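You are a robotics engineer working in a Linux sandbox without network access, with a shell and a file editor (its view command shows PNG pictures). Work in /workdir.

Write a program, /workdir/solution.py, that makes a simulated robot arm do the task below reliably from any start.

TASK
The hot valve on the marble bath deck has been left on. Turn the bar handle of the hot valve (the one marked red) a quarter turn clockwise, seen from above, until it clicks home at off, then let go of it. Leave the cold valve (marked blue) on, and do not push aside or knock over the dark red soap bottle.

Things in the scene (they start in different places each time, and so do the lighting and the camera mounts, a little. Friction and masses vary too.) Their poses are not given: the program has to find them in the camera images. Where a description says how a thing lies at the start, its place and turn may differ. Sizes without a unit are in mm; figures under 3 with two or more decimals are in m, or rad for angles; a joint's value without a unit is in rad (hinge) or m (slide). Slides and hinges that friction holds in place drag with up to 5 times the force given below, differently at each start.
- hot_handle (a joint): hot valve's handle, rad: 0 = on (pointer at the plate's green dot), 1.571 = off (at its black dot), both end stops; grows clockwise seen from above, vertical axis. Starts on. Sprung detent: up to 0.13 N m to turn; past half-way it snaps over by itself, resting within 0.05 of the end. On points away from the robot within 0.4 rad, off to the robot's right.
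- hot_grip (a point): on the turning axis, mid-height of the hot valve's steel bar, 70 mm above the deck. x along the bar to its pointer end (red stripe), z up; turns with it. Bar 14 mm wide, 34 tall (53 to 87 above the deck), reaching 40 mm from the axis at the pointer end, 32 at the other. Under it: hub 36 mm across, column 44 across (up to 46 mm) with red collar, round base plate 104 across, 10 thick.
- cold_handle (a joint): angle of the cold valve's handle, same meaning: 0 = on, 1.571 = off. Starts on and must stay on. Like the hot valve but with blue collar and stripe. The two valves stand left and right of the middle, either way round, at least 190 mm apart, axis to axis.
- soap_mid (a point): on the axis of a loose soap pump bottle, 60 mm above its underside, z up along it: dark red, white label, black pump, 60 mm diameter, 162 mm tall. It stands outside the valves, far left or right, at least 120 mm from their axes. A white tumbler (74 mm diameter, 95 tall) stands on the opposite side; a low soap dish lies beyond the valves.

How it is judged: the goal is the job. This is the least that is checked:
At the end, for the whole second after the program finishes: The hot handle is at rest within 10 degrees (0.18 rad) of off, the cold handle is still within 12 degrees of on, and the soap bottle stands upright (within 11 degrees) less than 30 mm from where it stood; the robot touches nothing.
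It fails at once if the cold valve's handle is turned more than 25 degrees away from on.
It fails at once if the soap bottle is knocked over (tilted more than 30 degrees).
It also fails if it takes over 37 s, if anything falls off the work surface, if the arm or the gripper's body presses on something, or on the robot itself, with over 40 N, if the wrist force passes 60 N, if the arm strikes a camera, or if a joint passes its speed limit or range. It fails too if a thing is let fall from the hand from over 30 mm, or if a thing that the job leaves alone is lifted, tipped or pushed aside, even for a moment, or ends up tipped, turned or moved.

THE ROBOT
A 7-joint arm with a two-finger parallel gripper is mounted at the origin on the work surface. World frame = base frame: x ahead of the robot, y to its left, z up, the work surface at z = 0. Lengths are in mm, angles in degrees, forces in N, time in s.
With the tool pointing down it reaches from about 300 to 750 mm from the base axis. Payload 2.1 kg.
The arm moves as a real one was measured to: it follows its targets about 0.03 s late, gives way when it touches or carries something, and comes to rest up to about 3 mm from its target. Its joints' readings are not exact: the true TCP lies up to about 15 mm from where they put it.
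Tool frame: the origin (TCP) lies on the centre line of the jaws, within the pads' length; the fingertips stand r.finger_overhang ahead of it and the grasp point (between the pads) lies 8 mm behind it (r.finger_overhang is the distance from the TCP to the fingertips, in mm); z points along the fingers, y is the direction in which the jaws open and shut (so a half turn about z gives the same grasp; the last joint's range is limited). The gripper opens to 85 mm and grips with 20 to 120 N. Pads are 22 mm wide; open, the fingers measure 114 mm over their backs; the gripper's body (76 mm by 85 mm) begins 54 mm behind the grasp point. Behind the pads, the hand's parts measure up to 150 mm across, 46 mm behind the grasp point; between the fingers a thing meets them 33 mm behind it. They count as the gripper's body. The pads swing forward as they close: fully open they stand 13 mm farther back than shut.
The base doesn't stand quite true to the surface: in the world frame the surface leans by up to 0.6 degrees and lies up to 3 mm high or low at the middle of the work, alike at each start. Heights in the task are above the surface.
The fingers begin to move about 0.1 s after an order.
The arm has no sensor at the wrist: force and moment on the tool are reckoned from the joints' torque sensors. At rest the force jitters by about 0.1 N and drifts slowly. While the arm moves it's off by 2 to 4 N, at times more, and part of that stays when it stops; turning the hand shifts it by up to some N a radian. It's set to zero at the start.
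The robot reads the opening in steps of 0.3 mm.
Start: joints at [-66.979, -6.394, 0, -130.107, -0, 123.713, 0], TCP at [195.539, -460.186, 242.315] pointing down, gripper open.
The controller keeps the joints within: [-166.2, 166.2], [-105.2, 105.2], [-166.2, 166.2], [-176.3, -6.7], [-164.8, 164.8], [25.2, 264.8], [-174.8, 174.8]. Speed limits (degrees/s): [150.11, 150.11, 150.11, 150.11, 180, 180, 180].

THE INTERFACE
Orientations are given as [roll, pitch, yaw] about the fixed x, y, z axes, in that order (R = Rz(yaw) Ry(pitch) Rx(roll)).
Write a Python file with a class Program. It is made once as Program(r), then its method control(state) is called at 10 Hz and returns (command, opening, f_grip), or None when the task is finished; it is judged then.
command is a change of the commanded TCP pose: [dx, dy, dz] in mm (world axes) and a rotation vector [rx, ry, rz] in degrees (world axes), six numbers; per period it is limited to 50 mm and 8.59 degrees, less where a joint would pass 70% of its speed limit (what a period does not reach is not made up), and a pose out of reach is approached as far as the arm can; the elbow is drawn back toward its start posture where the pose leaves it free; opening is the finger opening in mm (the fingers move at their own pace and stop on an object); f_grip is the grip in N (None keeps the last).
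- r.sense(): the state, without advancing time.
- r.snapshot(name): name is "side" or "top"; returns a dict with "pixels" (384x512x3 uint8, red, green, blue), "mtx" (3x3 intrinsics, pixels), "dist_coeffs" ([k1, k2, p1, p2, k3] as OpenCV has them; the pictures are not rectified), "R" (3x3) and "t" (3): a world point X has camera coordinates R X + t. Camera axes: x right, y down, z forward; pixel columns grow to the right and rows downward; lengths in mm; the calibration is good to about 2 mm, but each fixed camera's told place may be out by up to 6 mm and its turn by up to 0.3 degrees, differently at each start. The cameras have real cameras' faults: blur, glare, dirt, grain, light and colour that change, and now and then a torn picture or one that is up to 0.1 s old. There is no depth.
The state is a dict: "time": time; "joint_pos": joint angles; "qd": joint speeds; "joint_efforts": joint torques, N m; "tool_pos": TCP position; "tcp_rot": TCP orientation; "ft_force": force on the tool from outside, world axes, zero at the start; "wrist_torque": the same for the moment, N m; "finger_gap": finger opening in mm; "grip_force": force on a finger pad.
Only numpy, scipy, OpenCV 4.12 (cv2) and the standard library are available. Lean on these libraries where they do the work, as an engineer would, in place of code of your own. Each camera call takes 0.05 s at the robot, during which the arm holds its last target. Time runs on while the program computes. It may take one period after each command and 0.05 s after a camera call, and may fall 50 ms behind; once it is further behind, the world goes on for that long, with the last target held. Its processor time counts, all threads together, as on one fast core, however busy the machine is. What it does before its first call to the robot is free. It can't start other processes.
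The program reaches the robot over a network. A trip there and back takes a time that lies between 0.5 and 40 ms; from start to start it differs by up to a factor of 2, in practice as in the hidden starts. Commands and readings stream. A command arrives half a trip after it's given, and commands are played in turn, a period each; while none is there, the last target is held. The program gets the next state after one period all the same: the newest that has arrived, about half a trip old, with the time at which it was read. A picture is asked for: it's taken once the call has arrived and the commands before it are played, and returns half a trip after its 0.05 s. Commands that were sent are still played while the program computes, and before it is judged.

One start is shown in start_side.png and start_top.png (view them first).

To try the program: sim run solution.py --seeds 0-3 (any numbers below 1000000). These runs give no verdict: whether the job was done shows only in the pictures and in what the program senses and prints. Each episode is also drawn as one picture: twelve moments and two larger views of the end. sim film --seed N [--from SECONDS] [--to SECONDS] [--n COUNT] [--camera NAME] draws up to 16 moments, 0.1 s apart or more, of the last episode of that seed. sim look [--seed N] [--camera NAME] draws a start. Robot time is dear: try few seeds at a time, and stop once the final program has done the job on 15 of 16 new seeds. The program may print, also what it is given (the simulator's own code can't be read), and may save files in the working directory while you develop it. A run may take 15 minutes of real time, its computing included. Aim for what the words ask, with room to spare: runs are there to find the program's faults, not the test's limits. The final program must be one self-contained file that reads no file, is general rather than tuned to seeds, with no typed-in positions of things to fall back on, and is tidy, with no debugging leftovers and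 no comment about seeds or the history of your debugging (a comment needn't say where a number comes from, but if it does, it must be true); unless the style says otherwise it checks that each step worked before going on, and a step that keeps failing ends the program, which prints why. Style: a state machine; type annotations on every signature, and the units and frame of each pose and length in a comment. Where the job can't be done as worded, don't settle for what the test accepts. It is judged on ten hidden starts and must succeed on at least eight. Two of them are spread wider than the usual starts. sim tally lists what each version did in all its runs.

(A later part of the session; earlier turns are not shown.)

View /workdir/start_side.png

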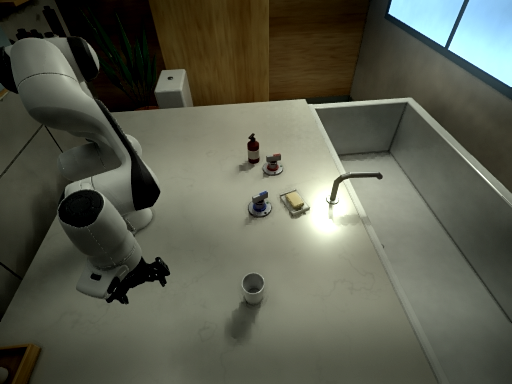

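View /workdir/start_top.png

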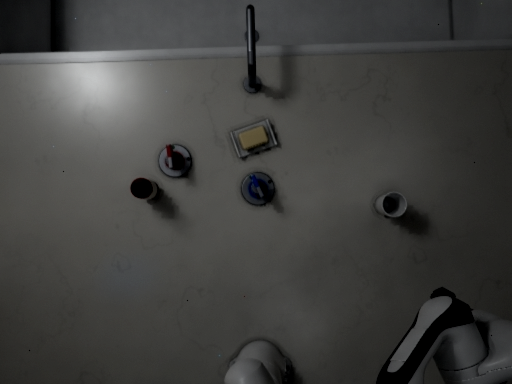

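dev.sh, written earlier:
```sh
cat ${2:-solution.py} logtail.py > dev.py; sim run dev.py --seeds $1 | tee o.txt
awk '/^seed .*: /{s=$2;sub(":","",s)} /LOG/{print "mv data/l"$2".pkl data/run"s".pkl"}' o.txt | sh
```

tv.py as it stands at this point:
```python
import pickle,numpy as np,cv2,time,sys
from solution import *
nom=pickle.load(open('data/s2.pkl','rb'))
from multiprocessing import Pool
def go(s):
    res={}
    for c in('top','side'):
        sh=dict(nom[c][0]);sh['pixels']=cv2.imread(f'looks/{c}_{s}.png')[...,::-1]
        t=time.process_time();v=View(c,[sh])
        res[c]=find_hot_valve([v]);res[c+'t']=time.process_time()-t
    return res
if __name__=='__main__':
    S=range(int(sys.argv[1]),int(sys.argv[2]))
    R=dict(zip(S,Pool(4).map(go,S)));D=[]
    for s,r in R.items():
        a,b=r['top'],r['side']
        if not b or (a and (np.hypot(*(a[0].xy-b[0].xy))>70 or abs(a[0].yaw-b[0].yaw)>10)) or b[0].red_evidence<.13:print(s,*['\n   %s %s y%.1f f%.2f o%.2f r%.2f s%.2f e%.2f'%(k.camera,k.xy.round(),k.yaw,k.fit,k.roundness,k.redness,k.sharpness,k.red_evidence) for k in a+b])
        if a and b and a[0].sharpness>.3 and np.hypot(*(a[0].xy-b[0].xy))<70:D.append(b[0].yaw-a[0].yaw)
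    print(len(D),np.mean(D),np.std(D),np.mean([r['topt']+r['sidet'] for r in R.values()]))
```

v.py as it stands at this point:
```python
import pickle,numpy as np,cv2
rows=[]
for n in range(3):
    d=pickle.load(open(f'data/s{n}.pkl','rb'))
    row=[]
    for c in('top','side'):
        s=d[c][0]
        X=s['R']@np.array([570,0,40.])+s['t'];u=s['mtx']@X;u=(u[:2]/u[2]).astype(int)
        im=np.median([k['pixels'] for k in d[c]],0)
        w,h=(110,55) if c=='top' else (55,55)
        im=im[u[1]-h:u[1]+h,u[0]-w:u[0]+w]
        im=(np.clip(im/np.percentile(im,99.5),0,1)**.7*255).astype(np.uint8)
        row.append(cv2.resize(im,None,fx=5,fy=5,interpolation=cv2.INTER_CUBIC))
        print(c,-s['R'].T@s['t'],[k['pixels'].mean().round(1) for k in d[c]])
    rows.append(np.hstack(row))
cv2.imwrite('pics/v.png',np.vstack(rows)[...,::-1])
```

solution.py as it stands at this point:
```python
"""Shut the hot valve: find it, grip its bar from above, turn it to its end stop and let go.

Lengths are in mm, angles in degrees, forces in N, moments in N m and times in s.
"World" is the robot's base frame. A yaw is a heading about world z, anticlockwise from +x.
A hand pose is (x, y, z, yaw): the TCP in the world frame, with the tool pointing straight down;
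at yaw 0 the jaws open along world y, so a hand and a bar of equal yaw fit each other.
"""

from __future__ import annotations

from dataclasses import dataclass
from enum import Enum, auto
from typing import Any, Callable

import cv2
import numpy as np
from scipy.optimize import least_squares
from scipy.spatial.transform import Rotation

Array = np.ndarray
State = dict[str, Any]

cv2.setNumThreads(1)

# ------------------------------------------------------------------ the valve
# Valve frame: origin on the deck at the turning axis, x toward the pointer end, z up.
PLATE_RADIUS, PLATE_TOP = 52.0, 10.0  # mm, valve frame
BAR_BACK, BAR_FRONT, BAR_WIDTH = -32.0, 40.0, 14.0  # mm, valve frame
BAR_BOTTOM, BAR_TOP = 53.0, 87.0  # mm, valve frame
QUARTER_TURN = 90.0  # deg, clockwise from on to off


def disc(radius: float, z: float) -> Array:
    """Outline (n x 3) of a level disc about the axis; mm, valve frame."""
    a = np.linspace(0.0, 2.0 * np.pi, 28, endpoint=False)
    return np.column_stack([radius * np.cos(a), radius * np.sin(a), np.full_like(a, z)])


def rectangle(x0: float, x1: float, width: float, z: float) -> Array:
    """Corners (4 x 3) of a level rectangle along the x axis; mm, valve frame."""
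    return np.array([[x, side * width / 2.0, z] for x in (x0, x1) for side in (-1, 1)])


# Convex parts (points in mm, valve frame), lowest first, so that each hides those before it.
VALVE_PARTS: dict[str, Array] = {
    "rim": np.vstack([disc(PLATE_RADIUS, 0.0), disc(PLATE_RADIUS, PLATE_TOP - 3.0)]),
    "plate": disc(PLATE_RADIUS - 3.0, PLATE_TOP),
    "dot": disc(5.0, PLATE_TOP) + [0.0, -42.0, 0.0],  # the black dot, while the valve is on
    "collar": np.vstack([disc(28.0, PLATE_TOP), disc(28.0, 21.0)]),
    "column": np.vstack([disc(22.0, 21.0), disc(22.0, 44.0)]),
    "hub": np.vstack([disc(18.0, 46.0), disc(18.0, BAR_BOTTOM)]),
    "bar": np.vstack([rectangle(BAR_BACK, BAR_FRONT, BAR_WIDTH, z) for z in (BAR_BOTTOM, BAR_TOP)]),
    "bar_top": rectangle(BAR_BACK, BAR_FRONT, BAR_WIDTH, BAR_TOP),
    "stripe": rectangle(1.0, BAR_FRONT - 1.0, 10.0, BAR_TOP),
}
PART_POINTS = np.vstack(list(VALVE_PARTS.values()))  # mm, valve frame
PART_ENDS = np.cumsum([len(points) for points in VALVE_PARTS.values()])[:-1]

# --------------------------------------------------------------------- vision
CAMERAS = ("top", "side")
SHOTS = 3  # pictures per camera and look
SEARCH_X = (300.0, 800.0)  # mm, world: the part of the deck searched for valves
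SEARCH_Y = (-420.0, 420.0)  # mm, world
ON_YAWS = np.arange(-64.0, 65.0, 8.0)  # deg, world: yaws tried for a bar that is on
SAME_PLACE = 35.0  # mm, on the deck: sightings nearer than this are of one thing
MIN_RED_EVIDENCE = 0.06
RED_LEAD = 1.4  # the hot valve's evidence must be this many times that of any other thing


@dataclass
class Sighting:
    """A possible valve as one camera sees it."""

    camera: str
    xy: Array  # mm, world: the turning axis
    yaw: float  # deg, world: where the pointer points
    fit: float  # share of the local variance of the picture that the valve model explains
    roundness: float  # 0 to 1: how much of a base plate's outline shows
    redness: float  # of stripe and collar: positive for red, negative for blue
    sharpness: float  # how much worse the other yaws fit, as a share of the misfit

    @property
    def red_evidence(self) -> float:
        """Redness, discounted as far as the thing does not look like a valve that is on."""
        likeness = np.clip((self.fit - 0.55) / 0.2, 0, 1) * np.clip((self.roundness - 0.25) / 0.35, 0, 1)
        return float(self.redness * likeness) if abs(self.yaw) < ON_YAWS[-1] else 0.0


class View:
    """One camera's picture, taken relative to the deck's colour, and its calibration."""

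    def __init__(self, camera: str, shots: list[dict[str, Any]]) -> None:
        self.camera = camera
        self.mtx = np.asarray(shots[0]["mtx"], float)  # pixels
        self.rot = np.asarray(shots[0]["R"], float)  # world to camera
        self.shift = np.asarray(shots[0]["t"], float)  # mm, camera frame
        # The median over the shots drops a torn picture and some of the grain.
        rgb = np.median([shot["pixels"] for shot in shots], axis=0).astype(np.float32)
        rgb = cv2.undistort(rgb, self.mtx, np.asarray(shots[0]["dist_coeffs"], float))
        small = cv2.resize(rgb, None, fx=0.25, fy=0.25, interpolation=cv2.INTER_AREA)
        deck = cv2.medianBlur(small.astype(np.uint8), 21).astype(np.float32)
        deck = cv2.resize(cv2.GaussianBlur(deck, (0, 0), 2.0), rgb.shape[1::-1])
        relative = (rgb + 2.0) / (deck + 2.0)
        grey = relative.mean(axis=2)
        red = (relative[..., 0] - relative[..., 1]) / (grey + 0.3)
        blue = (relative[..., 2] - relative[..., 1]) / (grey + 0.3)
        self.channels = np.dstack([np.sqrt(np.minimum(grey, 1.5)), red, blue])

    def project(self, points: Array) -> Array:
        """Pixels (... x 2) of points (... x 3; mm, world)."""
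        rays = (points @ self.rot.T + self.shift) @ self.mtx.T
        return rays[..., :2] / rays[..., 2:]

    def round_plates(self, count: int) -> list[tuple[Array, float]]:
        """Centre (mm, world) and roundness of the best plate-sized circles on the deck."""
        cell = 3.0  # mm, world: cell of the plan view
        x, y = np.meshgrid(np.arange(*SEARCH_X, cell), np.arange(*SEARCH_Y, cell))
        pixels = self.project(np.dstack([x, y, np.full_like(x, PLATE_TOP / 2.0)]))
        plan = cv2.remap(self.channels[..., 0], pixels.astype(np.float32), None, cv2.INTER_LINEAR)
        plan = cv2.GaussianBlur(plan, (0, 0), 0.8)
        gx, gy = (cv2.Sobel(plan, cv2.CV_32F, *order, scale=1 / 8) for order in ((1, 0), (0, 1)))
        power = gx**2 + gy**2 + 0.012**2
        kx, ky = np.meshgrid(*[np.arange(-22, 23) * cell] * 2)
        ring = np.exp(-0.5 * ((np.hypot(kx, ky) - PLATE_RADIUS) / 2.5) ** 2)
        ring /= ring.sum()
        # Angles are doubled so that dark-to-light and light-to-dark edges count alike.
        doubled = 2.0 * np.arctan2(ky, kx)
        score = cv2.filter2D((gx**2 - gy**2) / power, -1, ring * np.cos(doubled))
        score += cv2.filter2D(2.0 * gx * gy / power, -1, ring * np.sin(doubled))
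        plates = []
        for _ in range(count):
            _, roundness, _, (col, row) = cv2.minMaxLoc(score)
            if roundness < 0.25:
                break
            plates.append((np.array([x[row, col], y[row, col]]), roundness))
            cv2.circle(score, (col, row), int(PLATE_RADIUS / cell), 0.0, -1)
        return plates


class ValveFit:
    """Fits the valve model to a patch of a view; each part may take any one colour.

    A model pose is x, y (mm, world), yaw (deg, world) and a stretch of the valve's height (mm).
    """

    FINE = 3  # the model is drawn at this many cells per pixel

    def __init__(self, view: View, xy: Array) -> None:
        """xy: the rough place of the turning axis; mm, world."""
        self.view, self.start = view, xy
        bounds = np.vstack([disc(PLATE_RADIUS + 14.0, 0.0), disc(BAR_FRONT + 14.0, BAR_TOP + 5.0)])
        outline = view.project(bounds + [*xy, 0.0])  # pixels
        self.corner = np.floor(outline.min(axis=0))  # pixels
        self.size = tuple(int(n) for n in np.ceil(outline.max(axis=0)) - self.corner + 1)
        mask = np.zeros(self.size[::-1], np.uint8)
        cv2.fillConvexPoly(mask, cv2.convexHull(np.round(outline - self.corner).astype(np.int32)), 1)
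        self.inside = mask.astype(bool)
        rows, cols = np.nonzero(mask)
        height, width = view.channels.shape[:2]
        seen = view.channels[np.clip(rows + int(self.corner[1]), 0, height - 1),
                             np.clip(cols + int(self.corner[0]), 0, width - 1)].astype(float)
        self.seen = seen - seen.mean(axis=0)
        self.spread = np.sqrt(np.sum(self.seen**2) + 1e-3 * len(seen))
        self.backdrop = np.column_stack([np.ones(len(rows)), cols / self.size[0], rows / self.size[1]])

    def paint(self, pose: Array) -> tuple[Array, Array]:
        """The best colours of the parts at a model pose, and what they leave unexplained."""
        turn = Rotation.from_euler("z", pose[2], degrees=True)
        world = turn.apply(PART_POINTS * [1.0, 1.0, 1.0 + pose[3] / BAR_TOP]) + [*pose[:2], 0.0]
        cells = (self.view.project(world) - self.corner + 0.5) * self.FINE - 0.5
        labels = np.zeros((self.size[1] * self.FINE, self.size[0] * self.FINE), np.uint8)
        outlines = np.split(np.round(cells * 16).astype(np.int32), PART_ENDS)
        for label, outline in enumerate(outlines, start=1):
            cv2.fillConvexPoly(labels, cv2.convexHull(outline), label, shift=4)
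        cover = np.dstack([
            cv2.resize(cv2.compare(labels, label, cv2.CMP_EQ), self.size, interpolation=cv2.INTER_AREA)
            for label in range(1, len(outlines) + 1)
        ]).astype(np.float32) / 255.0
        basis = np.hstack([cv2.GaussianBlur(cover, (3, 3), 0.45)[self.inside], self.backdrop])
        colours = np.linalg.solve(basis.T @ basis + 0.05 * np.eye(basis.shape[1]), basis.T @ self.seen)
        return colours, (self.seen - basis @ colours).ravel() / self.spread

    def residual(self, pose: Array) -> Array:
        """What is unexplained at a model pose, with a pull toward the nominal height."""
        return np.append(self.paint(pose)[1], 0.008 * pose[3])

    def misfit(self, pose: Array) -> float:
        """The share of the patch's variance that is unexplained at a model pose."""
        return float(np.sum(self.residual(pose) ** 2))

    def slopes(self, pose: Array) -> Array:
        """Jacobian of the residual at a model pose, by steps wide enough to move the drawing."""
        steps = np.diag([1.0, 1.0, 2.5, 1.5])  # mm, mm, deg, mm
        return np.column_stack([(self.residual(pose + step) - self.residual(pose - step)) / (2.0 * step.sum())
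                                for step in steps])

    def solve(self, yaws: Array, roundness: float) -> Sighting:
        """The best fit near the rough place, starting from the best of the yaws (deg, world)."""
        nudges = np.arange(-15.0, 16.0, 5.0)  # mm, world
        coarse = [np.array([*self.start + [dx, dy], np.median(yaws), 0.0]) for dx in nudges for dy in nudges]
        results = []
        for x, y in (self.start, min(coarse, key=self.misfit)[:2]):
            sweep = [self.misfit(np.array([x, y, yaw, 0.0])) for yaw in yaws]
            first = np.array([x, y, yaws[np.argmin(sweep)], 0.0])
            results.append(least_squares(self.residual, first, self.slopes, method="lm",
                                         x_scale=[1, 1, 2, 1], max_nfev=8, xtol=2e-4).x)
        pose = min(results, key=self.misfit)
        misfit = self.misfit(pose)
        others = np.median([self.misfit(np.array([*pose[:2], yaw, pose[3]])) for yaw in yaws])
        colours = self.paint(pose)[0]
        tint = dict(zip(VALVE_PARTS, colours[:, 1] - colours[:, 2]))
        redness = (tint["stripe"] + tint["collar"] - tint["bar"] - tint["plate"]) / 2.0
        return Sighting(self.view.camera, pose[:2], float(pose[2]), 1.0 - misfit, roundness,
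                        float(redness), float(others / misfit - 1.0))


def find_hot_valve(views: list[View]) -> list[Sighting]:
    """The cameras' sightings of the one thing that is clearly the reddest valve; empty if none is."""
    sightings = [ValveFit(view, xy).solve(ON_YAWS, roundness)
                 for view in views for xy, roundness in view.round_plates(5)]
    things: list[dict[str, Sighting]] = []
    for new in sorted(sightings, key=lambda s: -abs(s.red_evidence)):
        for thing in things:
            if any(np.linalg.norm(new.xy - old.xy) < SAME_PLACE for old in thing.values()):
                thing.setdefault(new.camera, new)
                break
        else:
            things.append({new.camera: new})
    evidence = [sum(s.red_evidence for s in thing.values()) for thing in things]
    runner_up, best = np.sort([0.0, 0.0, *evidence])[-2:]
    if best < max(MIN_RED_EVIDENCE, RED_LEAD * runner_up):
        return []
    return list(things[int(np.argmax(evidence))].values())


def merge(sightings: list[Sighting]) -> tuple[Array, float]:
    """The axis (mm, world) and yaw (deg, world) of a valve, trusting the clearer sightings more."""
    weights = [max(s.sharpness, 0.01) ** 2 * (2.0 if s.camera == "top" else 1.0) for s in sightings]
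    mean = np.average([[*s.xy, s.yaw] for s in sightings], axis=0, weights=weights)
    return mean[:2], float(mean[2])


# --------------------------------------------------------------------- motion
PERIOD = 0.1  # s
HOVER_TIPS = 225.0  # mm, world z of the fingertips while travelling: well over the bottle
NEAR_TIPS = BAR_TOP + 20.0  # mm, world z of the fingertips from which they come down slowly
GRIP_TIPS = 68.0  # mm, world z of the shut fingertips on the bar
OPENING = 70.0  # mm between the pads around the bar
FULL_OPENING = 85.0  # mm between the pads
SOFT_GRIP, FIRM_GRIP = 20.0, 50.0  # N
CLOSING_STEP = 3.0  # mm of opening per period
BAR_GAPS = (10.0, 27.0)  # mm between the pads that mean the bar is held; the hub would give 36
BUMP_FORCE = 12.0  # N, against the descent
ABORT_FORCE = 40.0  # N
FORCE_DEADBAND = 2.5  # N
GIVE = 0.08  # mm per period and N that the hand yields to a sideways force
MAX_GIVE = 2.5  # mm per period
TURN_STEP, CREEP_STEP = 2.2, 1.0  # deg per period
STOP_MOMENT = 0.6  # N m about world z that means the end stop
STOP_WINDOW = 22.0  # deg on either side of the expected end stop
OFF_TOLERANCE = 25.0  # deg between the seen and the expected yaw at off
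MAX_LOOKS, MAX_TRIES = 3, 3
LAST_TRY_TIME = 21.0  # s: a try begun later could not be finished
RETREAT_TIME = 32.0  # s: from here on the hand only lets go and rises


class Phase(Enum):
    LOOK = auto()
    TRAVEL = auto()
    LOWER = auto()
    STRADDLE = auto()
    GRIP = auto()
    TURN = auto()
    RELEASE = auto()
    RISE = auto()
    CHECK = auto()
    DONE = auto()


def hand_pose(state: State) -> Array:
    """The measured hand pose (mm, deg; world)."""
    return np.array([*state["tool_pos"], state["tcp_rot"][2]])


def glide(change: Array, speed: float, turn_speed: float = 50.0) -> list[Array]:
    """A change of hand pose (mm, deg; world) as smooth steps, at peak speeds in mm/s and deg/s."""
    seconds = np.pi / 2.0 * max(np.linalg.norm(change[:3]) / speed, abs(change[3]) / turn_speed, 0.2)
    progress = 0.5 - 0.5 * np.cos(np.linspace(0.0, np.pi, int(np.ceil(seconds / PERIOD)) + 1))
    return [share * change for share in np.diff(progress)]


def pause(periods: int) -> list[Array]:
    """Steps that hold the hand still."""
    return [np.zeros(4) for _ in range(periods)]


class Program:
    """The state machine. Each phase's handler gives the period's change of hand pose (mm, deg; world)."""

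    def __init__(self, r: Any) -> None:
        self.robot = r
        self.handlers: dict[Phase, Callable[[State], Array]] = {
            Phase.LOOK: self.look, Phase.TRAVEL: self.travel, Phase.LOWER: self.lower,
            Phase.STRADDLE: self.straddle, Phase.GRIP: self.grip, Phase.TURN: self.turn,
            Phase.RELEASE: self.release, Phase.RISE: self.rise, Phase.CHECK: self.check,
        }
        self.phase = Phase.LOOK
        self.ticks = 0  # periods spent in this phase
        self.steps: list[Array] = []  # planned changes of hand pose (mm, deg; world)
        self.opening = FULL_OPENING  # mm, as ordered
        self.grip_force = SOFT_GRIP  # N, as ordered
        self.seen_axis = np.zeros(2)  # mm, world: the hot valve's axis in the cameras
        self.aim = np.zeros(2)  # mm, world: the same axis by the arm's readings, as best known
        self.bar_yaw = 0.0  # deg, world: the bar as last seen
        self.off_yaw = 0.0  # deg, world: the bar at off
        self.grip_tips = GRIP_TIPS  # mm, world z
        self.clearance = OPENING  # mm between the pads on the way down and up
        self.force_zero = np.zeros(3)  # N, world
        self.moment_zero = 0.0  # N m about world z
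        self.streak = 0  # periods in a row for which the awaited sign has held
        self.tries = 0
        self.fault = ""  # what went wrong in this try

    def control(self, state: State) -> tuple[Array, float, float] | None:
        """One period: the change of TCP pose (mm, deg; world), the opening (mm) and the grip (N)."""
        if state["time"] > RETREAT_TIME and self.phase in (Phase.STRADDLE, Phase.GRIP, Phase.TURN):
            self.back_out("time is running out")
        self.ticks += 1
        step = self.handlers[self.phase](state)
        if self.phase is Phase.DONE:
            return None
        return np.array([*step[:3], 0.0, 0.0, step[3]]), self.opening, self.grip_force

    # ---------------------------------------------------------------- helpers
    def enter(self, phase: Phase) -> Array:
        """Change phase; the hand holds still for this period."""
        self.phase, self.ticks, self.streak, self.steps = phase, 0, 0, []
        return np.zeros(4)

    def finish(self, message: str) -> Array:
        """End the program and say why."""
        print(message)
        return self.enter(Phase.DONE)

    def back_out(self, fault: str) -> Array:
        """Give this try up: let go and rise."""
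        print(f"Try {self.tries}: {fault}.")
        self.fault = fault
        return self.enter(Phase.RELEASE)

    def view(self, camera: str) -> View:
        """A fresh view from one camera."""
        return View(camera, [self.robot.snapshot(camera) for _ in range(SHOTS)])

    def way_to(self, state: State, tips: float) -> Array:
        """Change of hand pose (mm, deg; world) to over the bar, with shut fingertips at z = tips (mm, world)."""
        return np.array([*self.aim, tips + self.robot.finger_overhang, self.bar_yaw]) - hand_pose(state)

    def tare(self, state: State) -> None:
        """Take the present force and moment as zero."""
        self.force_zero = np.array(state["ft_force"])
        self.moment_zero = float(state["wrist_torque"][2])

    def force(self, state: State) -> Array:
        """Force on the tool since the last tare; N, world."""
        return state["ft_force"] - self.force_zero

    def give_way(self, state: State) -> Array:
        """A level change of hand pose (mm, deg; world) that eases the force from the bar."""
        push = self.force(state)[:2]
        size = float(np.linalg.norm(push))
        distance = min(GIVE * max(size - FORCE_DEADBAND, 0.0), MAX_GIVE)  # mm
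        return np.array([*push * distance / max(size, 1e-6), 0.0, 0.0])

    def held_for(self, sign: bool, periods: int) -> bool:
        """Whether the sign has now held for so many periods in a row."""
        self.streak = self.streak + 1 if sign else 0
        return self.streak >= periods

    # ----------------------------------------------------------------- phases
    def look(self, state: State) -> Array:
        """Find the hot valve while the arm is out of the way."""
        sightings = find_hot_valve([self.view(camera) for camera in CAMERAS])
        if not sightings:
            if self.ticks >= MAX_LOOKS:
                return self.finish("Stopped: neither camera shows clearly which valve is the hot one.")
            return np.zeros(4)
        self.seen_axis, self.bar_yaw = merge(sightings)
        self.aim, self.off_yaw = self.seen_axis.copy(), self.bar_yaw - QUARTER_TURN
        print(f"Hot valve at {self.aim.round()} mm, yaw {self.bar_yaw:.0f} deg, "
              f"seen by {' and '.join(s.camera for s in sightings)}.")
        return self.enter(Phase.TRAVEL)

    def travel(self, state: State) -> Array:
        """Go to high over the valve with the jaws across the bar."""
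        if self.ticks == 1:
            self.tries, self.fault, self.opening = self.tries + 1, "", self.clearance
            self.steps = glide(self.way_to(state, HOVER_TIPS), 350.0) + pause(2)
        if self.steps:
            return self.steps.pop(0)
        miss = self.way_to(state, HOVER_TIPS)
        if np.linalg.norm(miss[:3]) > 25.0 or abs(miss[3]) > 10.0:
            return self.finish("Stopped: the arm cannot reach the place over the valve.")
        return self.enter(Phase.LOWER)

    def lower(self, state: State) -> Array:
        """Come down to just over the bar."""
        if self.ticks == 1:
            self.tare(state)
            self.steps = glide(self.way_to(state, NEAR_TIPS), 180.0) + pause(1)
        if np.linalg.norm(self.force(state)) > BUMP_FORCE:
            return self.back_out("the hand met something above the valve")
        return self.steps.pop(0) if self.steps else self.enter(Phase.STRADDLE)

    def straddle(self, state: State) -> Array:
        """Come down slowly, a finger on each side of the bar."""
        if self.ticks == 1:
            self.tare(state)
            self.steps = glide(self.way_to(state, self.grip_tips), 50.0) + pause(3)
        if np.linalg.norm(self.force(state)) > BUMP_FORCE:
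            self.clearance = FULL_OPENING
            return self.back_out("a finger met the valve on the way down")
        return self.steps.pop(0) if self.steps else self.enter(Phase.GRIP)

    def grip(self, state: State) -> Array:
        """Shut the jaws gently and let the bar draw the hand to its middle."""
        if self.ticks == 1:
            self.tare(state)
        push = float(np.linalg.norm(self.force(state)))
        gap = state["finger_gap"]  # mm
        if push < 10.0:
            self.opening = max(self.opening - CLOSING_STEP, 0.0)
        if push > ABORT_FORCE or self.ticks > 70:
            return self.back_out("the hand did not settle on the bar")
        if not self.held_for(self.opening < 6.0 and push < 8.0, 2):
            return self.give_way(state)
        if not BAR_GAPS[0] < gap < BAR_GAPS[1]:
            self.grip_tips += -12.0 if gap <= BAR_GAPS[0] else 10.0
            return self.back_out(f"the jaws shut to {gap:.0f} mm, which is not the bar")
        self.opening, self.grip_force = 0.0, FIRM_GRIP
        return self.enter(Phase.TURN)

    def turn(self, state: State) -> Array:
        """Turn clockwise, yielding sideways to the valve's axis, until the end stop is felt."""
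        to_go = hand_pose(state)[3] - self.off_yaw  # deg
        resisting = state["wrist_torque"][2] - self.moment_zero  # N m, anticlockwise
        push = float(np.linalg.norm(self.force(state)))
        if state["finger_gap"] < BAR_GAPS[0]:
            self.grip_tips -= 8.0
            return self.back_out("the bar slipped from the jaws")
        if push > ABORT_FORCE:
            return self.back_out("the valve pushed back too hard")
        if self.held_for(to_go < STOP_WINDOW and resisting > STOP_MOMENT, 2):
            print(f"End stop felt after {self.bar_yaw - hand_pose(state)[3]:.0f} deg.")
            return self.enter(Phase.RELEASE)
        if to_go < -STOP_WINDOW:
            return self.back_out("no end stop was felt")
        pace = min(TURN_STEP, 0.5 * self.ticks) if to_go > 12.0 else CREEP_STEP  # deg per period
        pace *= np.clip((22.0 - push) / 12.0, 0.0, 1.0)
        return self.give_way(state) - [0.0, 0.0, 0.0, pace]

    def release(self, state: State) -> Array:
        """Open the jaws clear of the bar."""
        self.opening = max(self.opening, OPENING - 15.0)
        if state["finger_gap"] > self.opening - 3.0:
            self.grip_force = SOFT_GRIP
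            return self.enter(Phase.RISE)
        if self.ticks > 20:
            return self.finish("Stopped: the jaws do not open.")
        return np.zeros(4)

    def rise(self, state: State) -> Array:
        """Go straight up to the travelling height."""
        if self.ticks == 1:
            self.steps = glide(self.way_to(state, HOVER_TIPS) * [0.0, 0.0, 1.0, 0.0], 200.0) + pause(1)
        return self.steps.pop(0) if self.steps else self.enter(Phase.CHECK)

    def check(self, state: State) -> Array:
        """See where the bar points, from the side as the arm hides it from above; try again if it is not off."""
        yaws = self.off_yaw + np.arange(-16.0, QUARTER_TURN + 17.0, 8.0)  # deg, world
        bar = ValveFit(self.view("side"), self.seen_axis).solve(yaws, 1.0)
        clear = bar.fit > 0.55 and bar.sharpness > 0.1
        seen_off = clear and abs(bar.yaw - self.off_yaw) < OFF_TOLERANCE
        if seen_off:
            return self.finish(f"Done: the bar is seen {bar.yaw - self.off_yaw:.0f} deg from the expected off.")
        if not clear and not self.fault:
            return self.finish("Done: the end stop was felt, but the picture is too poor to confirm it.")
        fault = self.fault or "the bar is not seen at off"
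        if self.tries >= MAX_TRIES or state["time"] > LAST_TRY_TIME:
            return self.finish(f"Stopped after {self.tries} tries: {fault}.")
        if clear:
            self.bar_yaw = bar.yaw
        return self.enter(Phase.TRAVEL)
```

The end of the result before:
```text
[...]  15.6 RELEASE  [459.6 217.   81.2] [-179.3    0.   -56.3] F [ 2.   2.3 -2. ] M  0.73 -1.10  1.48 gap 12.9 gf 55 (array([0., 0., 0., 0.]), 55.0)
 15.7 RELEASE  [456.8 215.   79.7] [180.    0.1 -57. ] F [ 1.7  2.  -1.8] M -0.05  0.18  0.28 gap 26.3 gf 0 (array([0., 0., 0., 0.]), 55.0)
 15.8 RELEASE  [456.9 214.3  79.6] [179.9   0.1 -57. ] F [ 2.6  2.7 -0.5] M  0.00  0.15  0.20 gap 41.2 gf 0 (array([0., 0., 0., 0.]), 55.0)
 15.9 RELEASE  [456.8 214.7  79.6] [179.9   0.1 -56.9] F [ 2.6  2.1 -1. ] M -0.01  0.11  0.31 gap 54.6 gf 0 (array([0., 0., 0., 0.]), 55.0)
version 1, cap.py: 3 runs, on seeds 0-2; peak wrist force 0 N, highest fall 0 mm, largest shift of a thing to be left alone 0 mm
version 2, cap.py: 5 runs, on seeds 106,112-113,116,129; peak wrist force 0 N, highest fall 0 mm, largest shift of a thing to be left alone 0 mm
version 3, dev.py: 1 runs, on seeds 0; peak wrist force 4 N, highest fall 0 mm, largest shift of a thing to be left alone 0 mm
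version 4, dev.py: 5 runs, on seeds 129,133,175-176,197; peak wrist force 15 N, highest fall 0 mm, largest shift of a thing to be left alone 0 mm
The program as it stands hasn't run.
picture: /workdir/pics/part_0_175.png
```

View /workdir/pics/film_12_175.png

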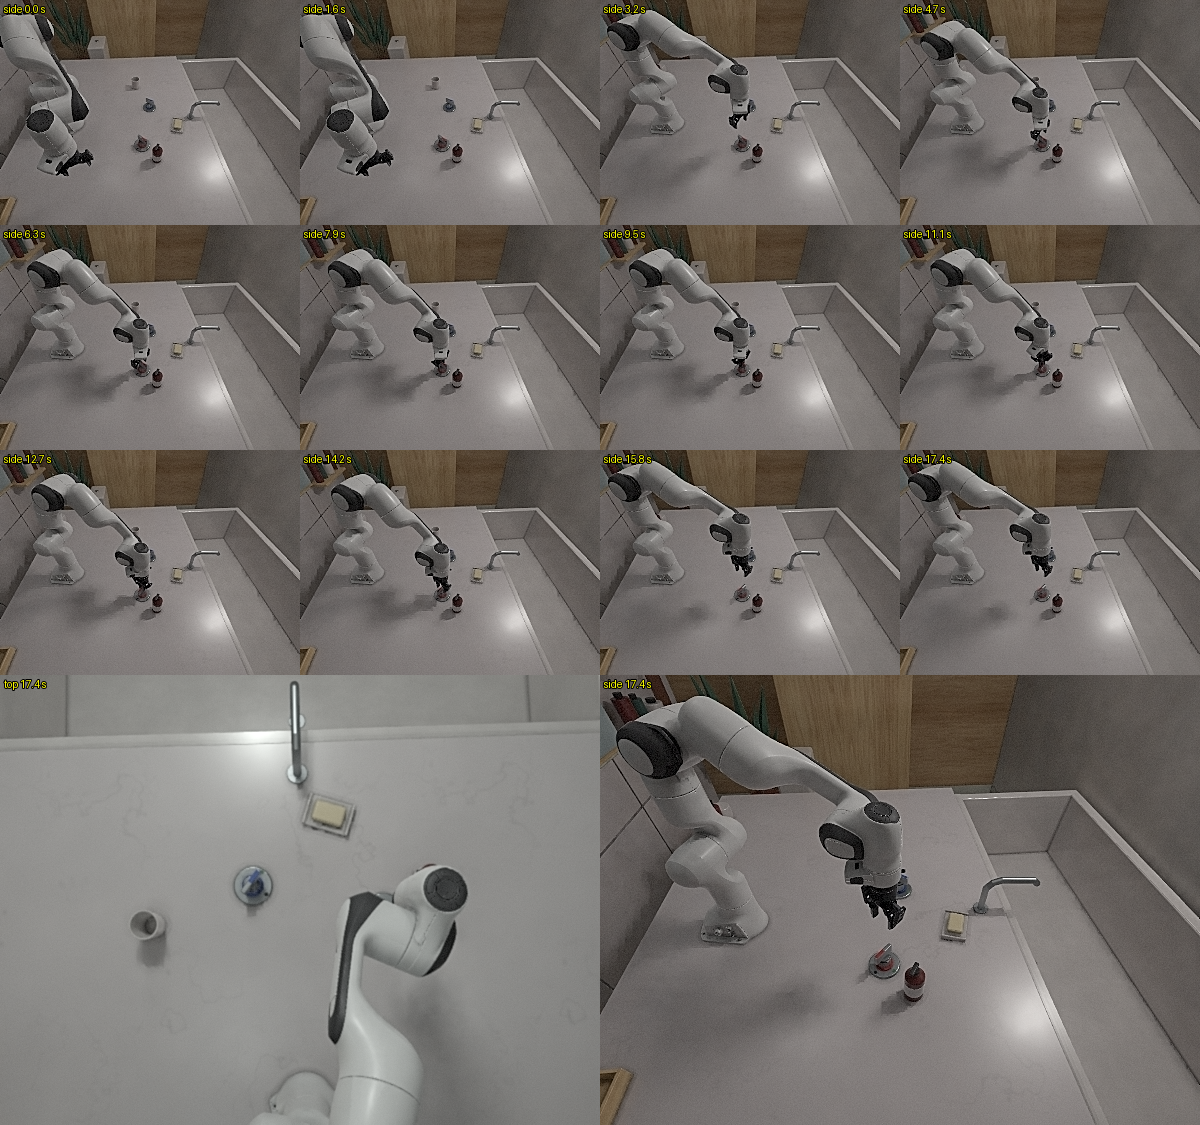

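```bash
cd /workdir; python3 - <<'E'
s=open('solution.py').read()
def R(a,b):
    global s
    assert s.count(a)==1,a
    s=s.replace(a,b)
R('''        return float(self.redness * likeness) if abs(self.yaw) < ON_YAWS[-1] else 0.0''','''        return float(self.redness * likeness * (1.0 if abs(self.yaw) < ON_YAWS[-1] else 0.3))''')
R('''STOP_MOMENT = 0.6  # N m about world z that means the end stop
''','''STOP_MOMENT = 0.6  # N m about world z: the rise that means the end stop
JAM_MOMENT = 2.0  # N m about world z
''')
R('''MAX_LOOKS, MAX_TRIES''','''WRIST_LIMIT = 150.0  # deg of the last joint at off beyond which the half-turned grasp is used
MAX_LOOKS, MAX_TRIES''')
R("LAST_TRY_TIME = 21.0","LAST_TRY_TIME = 20.0")
R('''    """The measured hand pose (mm, deg; world)."""
    return np.array([*state["tool_pos"], state["tcp_rot"][2]])''','''    """The measured hand pose (mm, deg; world); its yaw follows the joints and does not wrap."""
    rough = state["joint_pos"][0] - state["joint_pos"][6]  # deg, world
    return np.array([*state["tool_pos"], rough + (state["tcp_rot"][2] - rough + 180.0) % 360.0 - 180.0])''')
R("turn_speed: float = 50.0","turn_speed: float = 70.0")
R('''        self.seen_axis = np.zeros(2)  # mm, world: the hot valve's axis in the cameras
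        self.aim = np.zeros(2)  # mm, world: the same axis by the arm's readings, as best known
''','''        self.axis = np.zeros(2)  # mm, world: the hot valve's axis as seen
''')
R('''        self.grip_tips = GRIP_TIPS''','''        self.half_turn = 0.0  # deg, 0 or 180: the hand's yaw less the bar's
        self.grip_tips = GRIP_TIPS''')
R('''        self.streak = 0  #''','''        self.turn_moments: list[float] = []  # N m about world z, while the bar turns freely
        self.streak = 0  #''')
R('''        return np.array([*self.aim, tips + self.robot.finger_overhang, self.bar_yaw]) - hand_pose(state)''','''        goal = np.array([*self.axis, tips + self.robot.finger_overhang, self.bar_yaw + self.half_turn])
        return goal - hand_pose(state)''')
R('''        self.seen_axis, self.bar_yaw = merge(sightings)
        self.aim, self.off_yaw = self.seen_axis.copy(), self.bar_yaw - QUARTER_TURN
        print(f"Hot valve at {self.aim.round()}''','''        self.axis, self.bar_yaw = merge(sightings)
        self.off_yaw = self.bar_yaw - QUARTER_TURN
        wrist_at_off = np.degrees(np.arctan2(self.axis[1], self.axis[0])) - self.off_yaw  # deg, last joint
        self.half_turn = 180.0 if wrist_at_off > WRIST_LIMIT else 0.0
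        print(f"Hot valve at {self.axis.round()}''')
R("self.seen_axis).solve","self.axis).solve")
R("self.grip_tips), 50.0) + pause(3)","self.grip_tips), 30.0) + pause(2)")
R('''        to_go = hand_pose(state)[3] - self.off_yaw  # deg
''','''        to_go = hand_pose(state)[3] - self.half_turn - self.off_yaw  # deg
''')
R('''        if state["finger_gap"] < BAR_GAPS[0]:
''','''        if self.ticks == 1 or to_go > STOP_WINDOW:
            self.turn_moments.append(resisting)
        if state["finger_gap"] < BAR_GAPS[0]:
''')
R('''        if push > ABORT_FORCE:
            return self.back_out("the valve pushed back too hard")
        if self.held_for(to_go < STOP_WINDOW and resisting > STOP_MOMENT, 2):
            print(f"End stop felt after {self.bar_yaw - hand_pose(state)[3]:.0f} deg.")
            return self.enter(Phase.RELEASE)
''','''        rise = resisting - np.median(self.turn_moments[-8:])  # N m about world z
        if self.held_for(to_go < STOP_WINDOW and rise > STOP_MOMENT, 2):
            print(f"End stop felt after {QUARTER_TURN - to_go:.0f} deg.")
            return self.enter(Phase.RELEASE)
        if push > ABORT_FORCE or resisting > JAM_MOMENT:
            return self.back_out("the valve pushed back too hard")
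''')
R("so a hand and a bar of equal yaw fit each other.","so a hand fits a bar of equal yaw, or half a turn from it.")
open('solution.py','w').write(s)
E
sed -i 's/s.seen_axis/s.axis/' logtail.py
for s in $(seq 200 299); do for c in top side; do p=$(sim look --seed $s --camera $c | awk '{print $2}'); mv $p looks/${c}_$s.png; done; done
OMP_NUM_THREADS=1 OPENBLAS_NUM_THREADS=1 python3 tv.py 100 300
```

```text
129 
   side [ 522. -183.] y0.9 f0.86 o0.55 r0.13 s0.58 e0.11
143 
   top [470. 331.] y-42.3 f0.76 o0.47 r0.12 s0.43 e0.08 
   side [533. 158.] y-5.0 f0.87 o0.76 r0.53 s0.44 e0.53
190 
   side [570. 141.] y-5.7 f0.68 o0.89 r0.17 s0.16 e0.12
200 
   top [570. 260.] y4.1 f0.83 o0.74 r0.83 s1.21 e0.83 
   side [558. 196.] y14.7 f0.66 o0.81 r0.57 s0.23 e0.30
205 
   top [672.  88.] y-39.7 f0.81 o0.61 r0.44 s0.91 e0.44 
   side [689.  64.] y-51.2 f0.88 o0.75 r0.52 s0.66 e0.52
208 
   top [717. 224.] y13.3 f0.82 o0.62 r0.55 s1.29 e0.55 
   side [678. 155.] y13.5 f0.82 o0.79 r0.41 s0.52 e0.41
214 
   top [545. 214.] y36.2 f0.77 o0.68 r0.51 s1.00 e0.51 
   side [530. 246.] y11.6 f0.79 o0.77 r0.78 s0.40 e0.78
216 
   side [642. 274.] y3.0 f0.81 o0.43 r0.16 s0.70 e0.08
217 
   top [681. 207.] y-3.0 f0.84 o0.74 r0.64 s1.14 e0.64 
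   side [700. 192.] y-15.8 f0.87 o0.78 r0.46 s0.37 e0.46
218 
   top [642. 234.] y18.2 f0.74 o0.69 r0.18 s0.60 e0.17
221
235 
   top [496. -44.] y-22.5 f0.84 o0.76 r0.46 s1.19 e0.46
238 
   top [495. 103.] y-16.9 f0.61 o0.65 r0.41 s0.33 e0.13 
   side [501. 111.] y-34.3 f0.75 o0.44 r0.42 s0.52 e0.23
261 
   top [469. 273.] y-19.7 f0.85 o0.61 r0.54 s1.31 e0.54 
   side [462. 243.] y-9.6 f0.69 o0.82 r0.60 s0.17 e0.42
266 
   top [564. 244.] y-26.2 f0.81 o0.70 r0.50 s0.77 e0.50 
   side [553. 233.] y-39.7 f0.89 o0.73 r0.53 s0.67 e0.53
278 
   top [502.   7.] y4.6 f0.74 o0.66 r0.57 s1.00 e0.53 
   side [ 460. -308.] y-38.3 f0.85 o0.36 r0.21 s0.49 e0.06
140 -1.1874315938512257 4.861083307106431 1.1379141966299997
```

```bash
cd /workdir; cat > dbg.py <<'E'
import pickle,numpy as np,cv2,sys
from solution import *
nom=pickle.load(open('data/s2.pkl','rb'));T=[]
for s in sys.argv[1:]:
    sh=dict(nom['side'][0]);sh['pixels']=cv2.imread(f'looks/side_{s}.png')[...,::-1]
    v=View('side',[sh]);print(s)
    im=sh['pixels'][135:285,200:320,::-1].astype(float)
    im=cv2.resize((np.clip(im/np.percentile(im,97),0,1)**.7*255).astype(np.uint8),None,fx=4,fy=4,interpolation=cv2.INTER_CUBIC)
    for p,o in v.round_plates(5):
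        k=ValveFit(v,p).solve(ON_YAWS,o);print('   %s y%.1f f%.2f o%.2f r%.2f s%.2f e%.2f'%(k.xy.round(),k.yaw,k.fit,k.roundness,k.redness,k.sharpness,k.red_evidence))
        q=(v.project(Rotation.from_euler('z',k.yaw,degrees=True).apply(VALVE_PARTS['bar_top'])+[*k.xy,0])-[200,135]+.5)*4
        cv2.polylines(im,[cv2.convexHull(q.astype(np.int32))],True,(0,255,0),1)
    cv2.putText(im,str(s),(2,14),0,.5,(255,0,255),1);T.append(im)
cv2.imwrite('pics/v.png',np.vstack([np.hstack(T[:4]),np.hstack(T[4:])]))
E
python3 dbg.py 218 221 235 278 216 214 238 266
```

View /workdir/pics/v.png

```text
218
   [ 477. -158.] y-31.4 f0.79 o0.55 r-0.20 s0.52 e-0.17
   [637. 204.] y16.7 f0.73 o0.41 r0.05 s0.46 e0.02
   [751. -58.] y-13.7 f0.53 o0.36 r0.04 s0.13 e0.00
   [ 603. -333.] y-63.3 f0.79 o0.35 r-0.14 s0.30 e-0.04
   [ 749. -115.] y-15.1 f0.60 o0.32 r-0.05 s0.08 e-0.00
221
   [538. 220.] y12.4 f0.56 o0.54 r0.47 s0.19 e0.01
   [441. -41.] y6.4 f0.82 o0.46 r-0.09 s0.67 e-0.05
   [733. -17.] y11.9 f0.56 o0.39 r-0.01 s0.25 e-0.00
   [ 487. -338.] y8.0 f0.62 o0.35 r0.00 s0.10 e0.00
   [ 486. -389.] y-63.4 f0.56 o0.35 r-0.00 s0.15 e-0.00
235
   [521. -49.] y-19.4 f0.79 o0.53 r0.07 s0.72 e0.05
   [449. 114.] y-2.9 f0.84 o0.46 r-0.44 s0.54 e-0.26
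   [735.  21.] y-25.3 f0.48 o0.38 r0.00 s0.09 e0.00
   [ 474. -258.] y-40.0 f0.67 o0.33 r-0.16 s0.08 e-0.02
   [713. -31.] y-48.4 f0.51 o0.29 r-0.08 s0.05 e-0.00
278
   [ 594. -206.] y12.4 f0.81 o0.53 r-0.20 s0.67 e-0.16
   [773.  22.] y15.5 f0.59 o0.46 r-0.03 s0.12 e-0.00
   [ 460. -308.] y-38.3 f0.85 o0.36 r0.21 s0.49 e0.06
   [531.  10.] y7.4 f0.74 o0.29 r0.07 s0.34 e0.01
216
   [ 494. -118.] y-30.3 f0.85 o0.61 r-0.16 s0.84 e-0.16
   [642. 274.] y3.0 f0.81 o0.43 r0.16 s0.70 e0.08
   [749. -31.] y21.5 f0.51 o0.39 r0.02 s0.05 e0.00
   [746. -75.] y-8.8 f0.57 o0.34 r-0.07 s0.09 e-0.00
   [ 484. -293.] y-9.7 f0.42 o0.29 r0.01 s0.04 e0.00
214
   [ 586. -149.] y-7.9 f0.85 o0.84 r-0.66 s0.62 e-0.66
   [530. 246.] y11.6 f0.79 o0.77 r0.78 s0.40 e0.78
   [ 472. -232.] y10.5 f0.54 o0.47 r-0.01 s0.20 e-0.00
   [658.  49.] y-9.1 f0.63 o0.41 r0.01 s0.04 e0.00
   [655.  27.] y-32.9 f0.61 o0.29 r0.02 s0.01 e0.00
238
   [ 571. -137.] y4.0 f0.75 o0.56 r-0.18 s0.53 e-0.16
   [708.   7.] y-22.5 f0.57 o0.46 r0.04 s0.14 e0.00
   [501. 111.] y-34.3 f0.75 o0.44 r0.42 s0.52 e0.23
   [687. -30.] y-1.7 f0.50 o0.36 r0.00 s0.04 e0.00
   [440. 262.] y37.0 f0.51 o0.34 r0.03 s0.05 e0.00
266
   [553. 233.] y-39.7 f0.89 o0.73 r0.53 s0.67 e0.53
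   [567. -90.] y3.4 f0.90 o0.73 r-0.55 s0.92 e-0.55
   [706.   4.] y-40.6 f0.63 o0.46 r0.06 s0.03 e0.01
   [388. 418.] y23.6 f0.85 o0.31 r0.01 s0.04 e0.00
   [ 483. -316.] y65.0 f0.77 o0.30 r0.09 s0.15 e0.00
```

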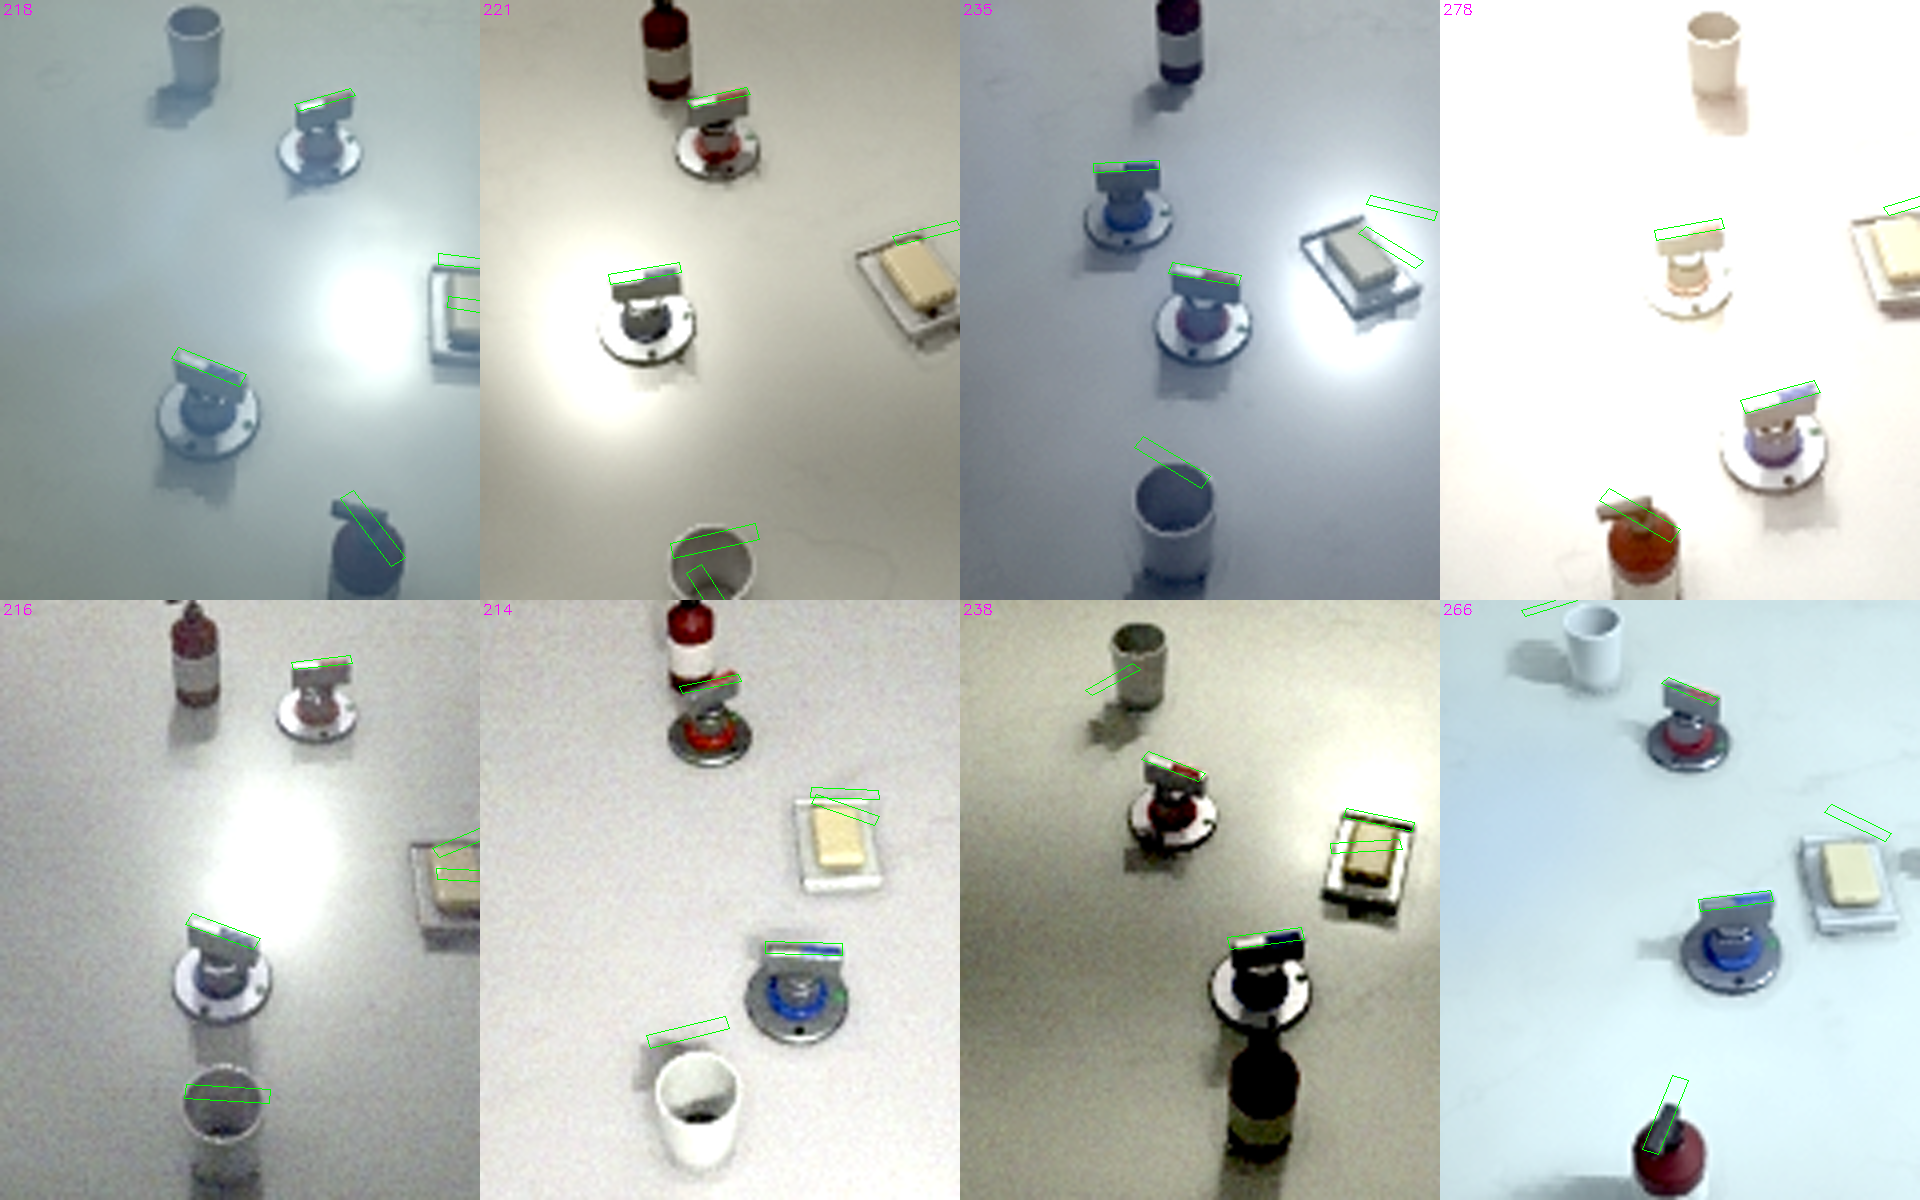

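```bash
cd /workdir; sed -i 's|(self.fit - 0.55) / 0.2,|(self.fit - 0.47) / 0.28,|; s/STOP_WINDOW = 22.0/STOP_WINDOW = 30.0/; s/OFF_TOLERANCE = 25.0/OFF_TOLERANCE = 35.0/' solution.py
OMP_NUM_THREADS=1 OPENBLAS_NUM_THREADS=1 python3 tv.py 100 300 | grep -A2 -E "^(1..|218|221|235|278|216)"
sed 's/goal = np.array(\[\*self.axis,/goal = np.array([*(self.axis+[6,30]),/' solution.py > f1.py; bash dev.sh 0 f1.py; cp data/run0.pkl data/run9001.pkl
sed 's/^GRIP_TIPS = 68.0/GRIP_TIPS = 90.0/; s/^WRIST_LIMIT = 150.0/WRIST_LIMIT = 0.0/' solution.py > f2.py; bash dev.sh 175 f2.py;  cp data/run175.pkl data/run9002.pkl
sed 's/^GRIP_TIPS = 68.0/GRIP_TIPS = 47.0/' solution.py > f3.py; bash dev.sh 0 f3.py; cp data/run0.pkl data/run9003.pkl
```

```text
129 
   side [ 522. -183.] y0.9 f0.86 o0.55 r0.13 s0.58 e0.11
143 
   top [470. 331.] y-42.3 f0.76 o0.47 r0.12 s0.43 e0.08 
   side [533. 158.] y-5.0 f0.87 o0.76 r0.53 s0.44 e0.53
--
216 
   side [642. 274.] y3.0 f0.81 o0.43 r0.16 s0.70 e0.08
217 
--
218 
   top [642. 234.] y18.2 f0.74 o0.69 r0.18 s0.60 e0.18
221 
   side [538. 220.] y12.4 f0.56 o0.54 r0.47 s0.19 e0.12
235 
   top [496. -44.] y-22.5 f0.84 o0.76 r0.46 s1.19 e0.46
238 
--
278 
   top [502.   7.] y4.6 f0.74 o0.66 r0.57 s1.00 e0.54 
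   side [ 460. -308.] y-38.3 f0.85 o0.36 r0.21 s0.49 e0.06
140 -1.1874315938512257 4.861083307106431 1.1505663632949996
seed 0: ran (29.29 s, 1.27 s of it while the program computed)
  peaks (forces smoothed over 0.04 s; joint_speed as a share of its limit): {'wrist_N': 19.43, 'joint_speed': 0.22}
  printed:
       side [568.6 155.6] y-10.7 f0.87 o0.52 r0.52 s0.52
       top [574.6 161.4] y-11.9 f0.85 o0.63 r0.28 s1.45
    Hot valve at [574. 161.] mm, yaw -12 deg, seen by side and top.
    Try 1: a finger met the valve on the way down.
    End stop felt after 90 deg.
    Done: the bar is seen 3 deg from the expected off.
    LOG 73209
seed 0 drawn, picture: /workdir/pics/film_15_0.png
1 run
seed 175: ran (19.57 s, 1.21 s of it while the program computed)
  peaks (forces smoothed over 0.04 s; joint_speed as a share of its limit): {'wrist_N': 10.34, 'joint_speed': 0.3}
  printed:
       top [ 476.1 -221.6] y-46.5 f0.80 o0.68 r0.53 s1.06
       side [ 480.8 -213.3] y-46.9 f0.86 o0.63 r0.30 s0.95
    Hot valve at [ 477. -219.] mm, yaw -47 deg, seen by top and side.
    End stop felt after 91 deg.
    Done: the bar is seen 3 deg from the expected off.
    LOG 112226
seed 175 drawn, picture: /workdir/pics/film_16_175.png
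1 run
seed 0: ran (30.51 s, 1.28 s of it while the program computed)
  peaks (forces smoothed over 0.04 s; joint_speed as a share of its limit): {'wrist_N': 14.71, 'joint_speed': 0.2}
  printed:
       side [568.6 155.6] y-10.7 f0.87 o0.52 r0.52 s0.52
       top [574.6 161.4] y-11.9 f0.85 o0.63 r0.28 s1.45
    Hot valve at [574. 161.] mm, yaw -12 deg, seen by side and top.
    Try 1: the jaws shut to 42 mm, which is not the bar.
    End stop felt after 90 deg.
    Done: the bar is seen 3 deg from the expected off.
    LOG 73209
seed 0 drawn, picture: /workdir/pics/film_17_0.png
1 run
```

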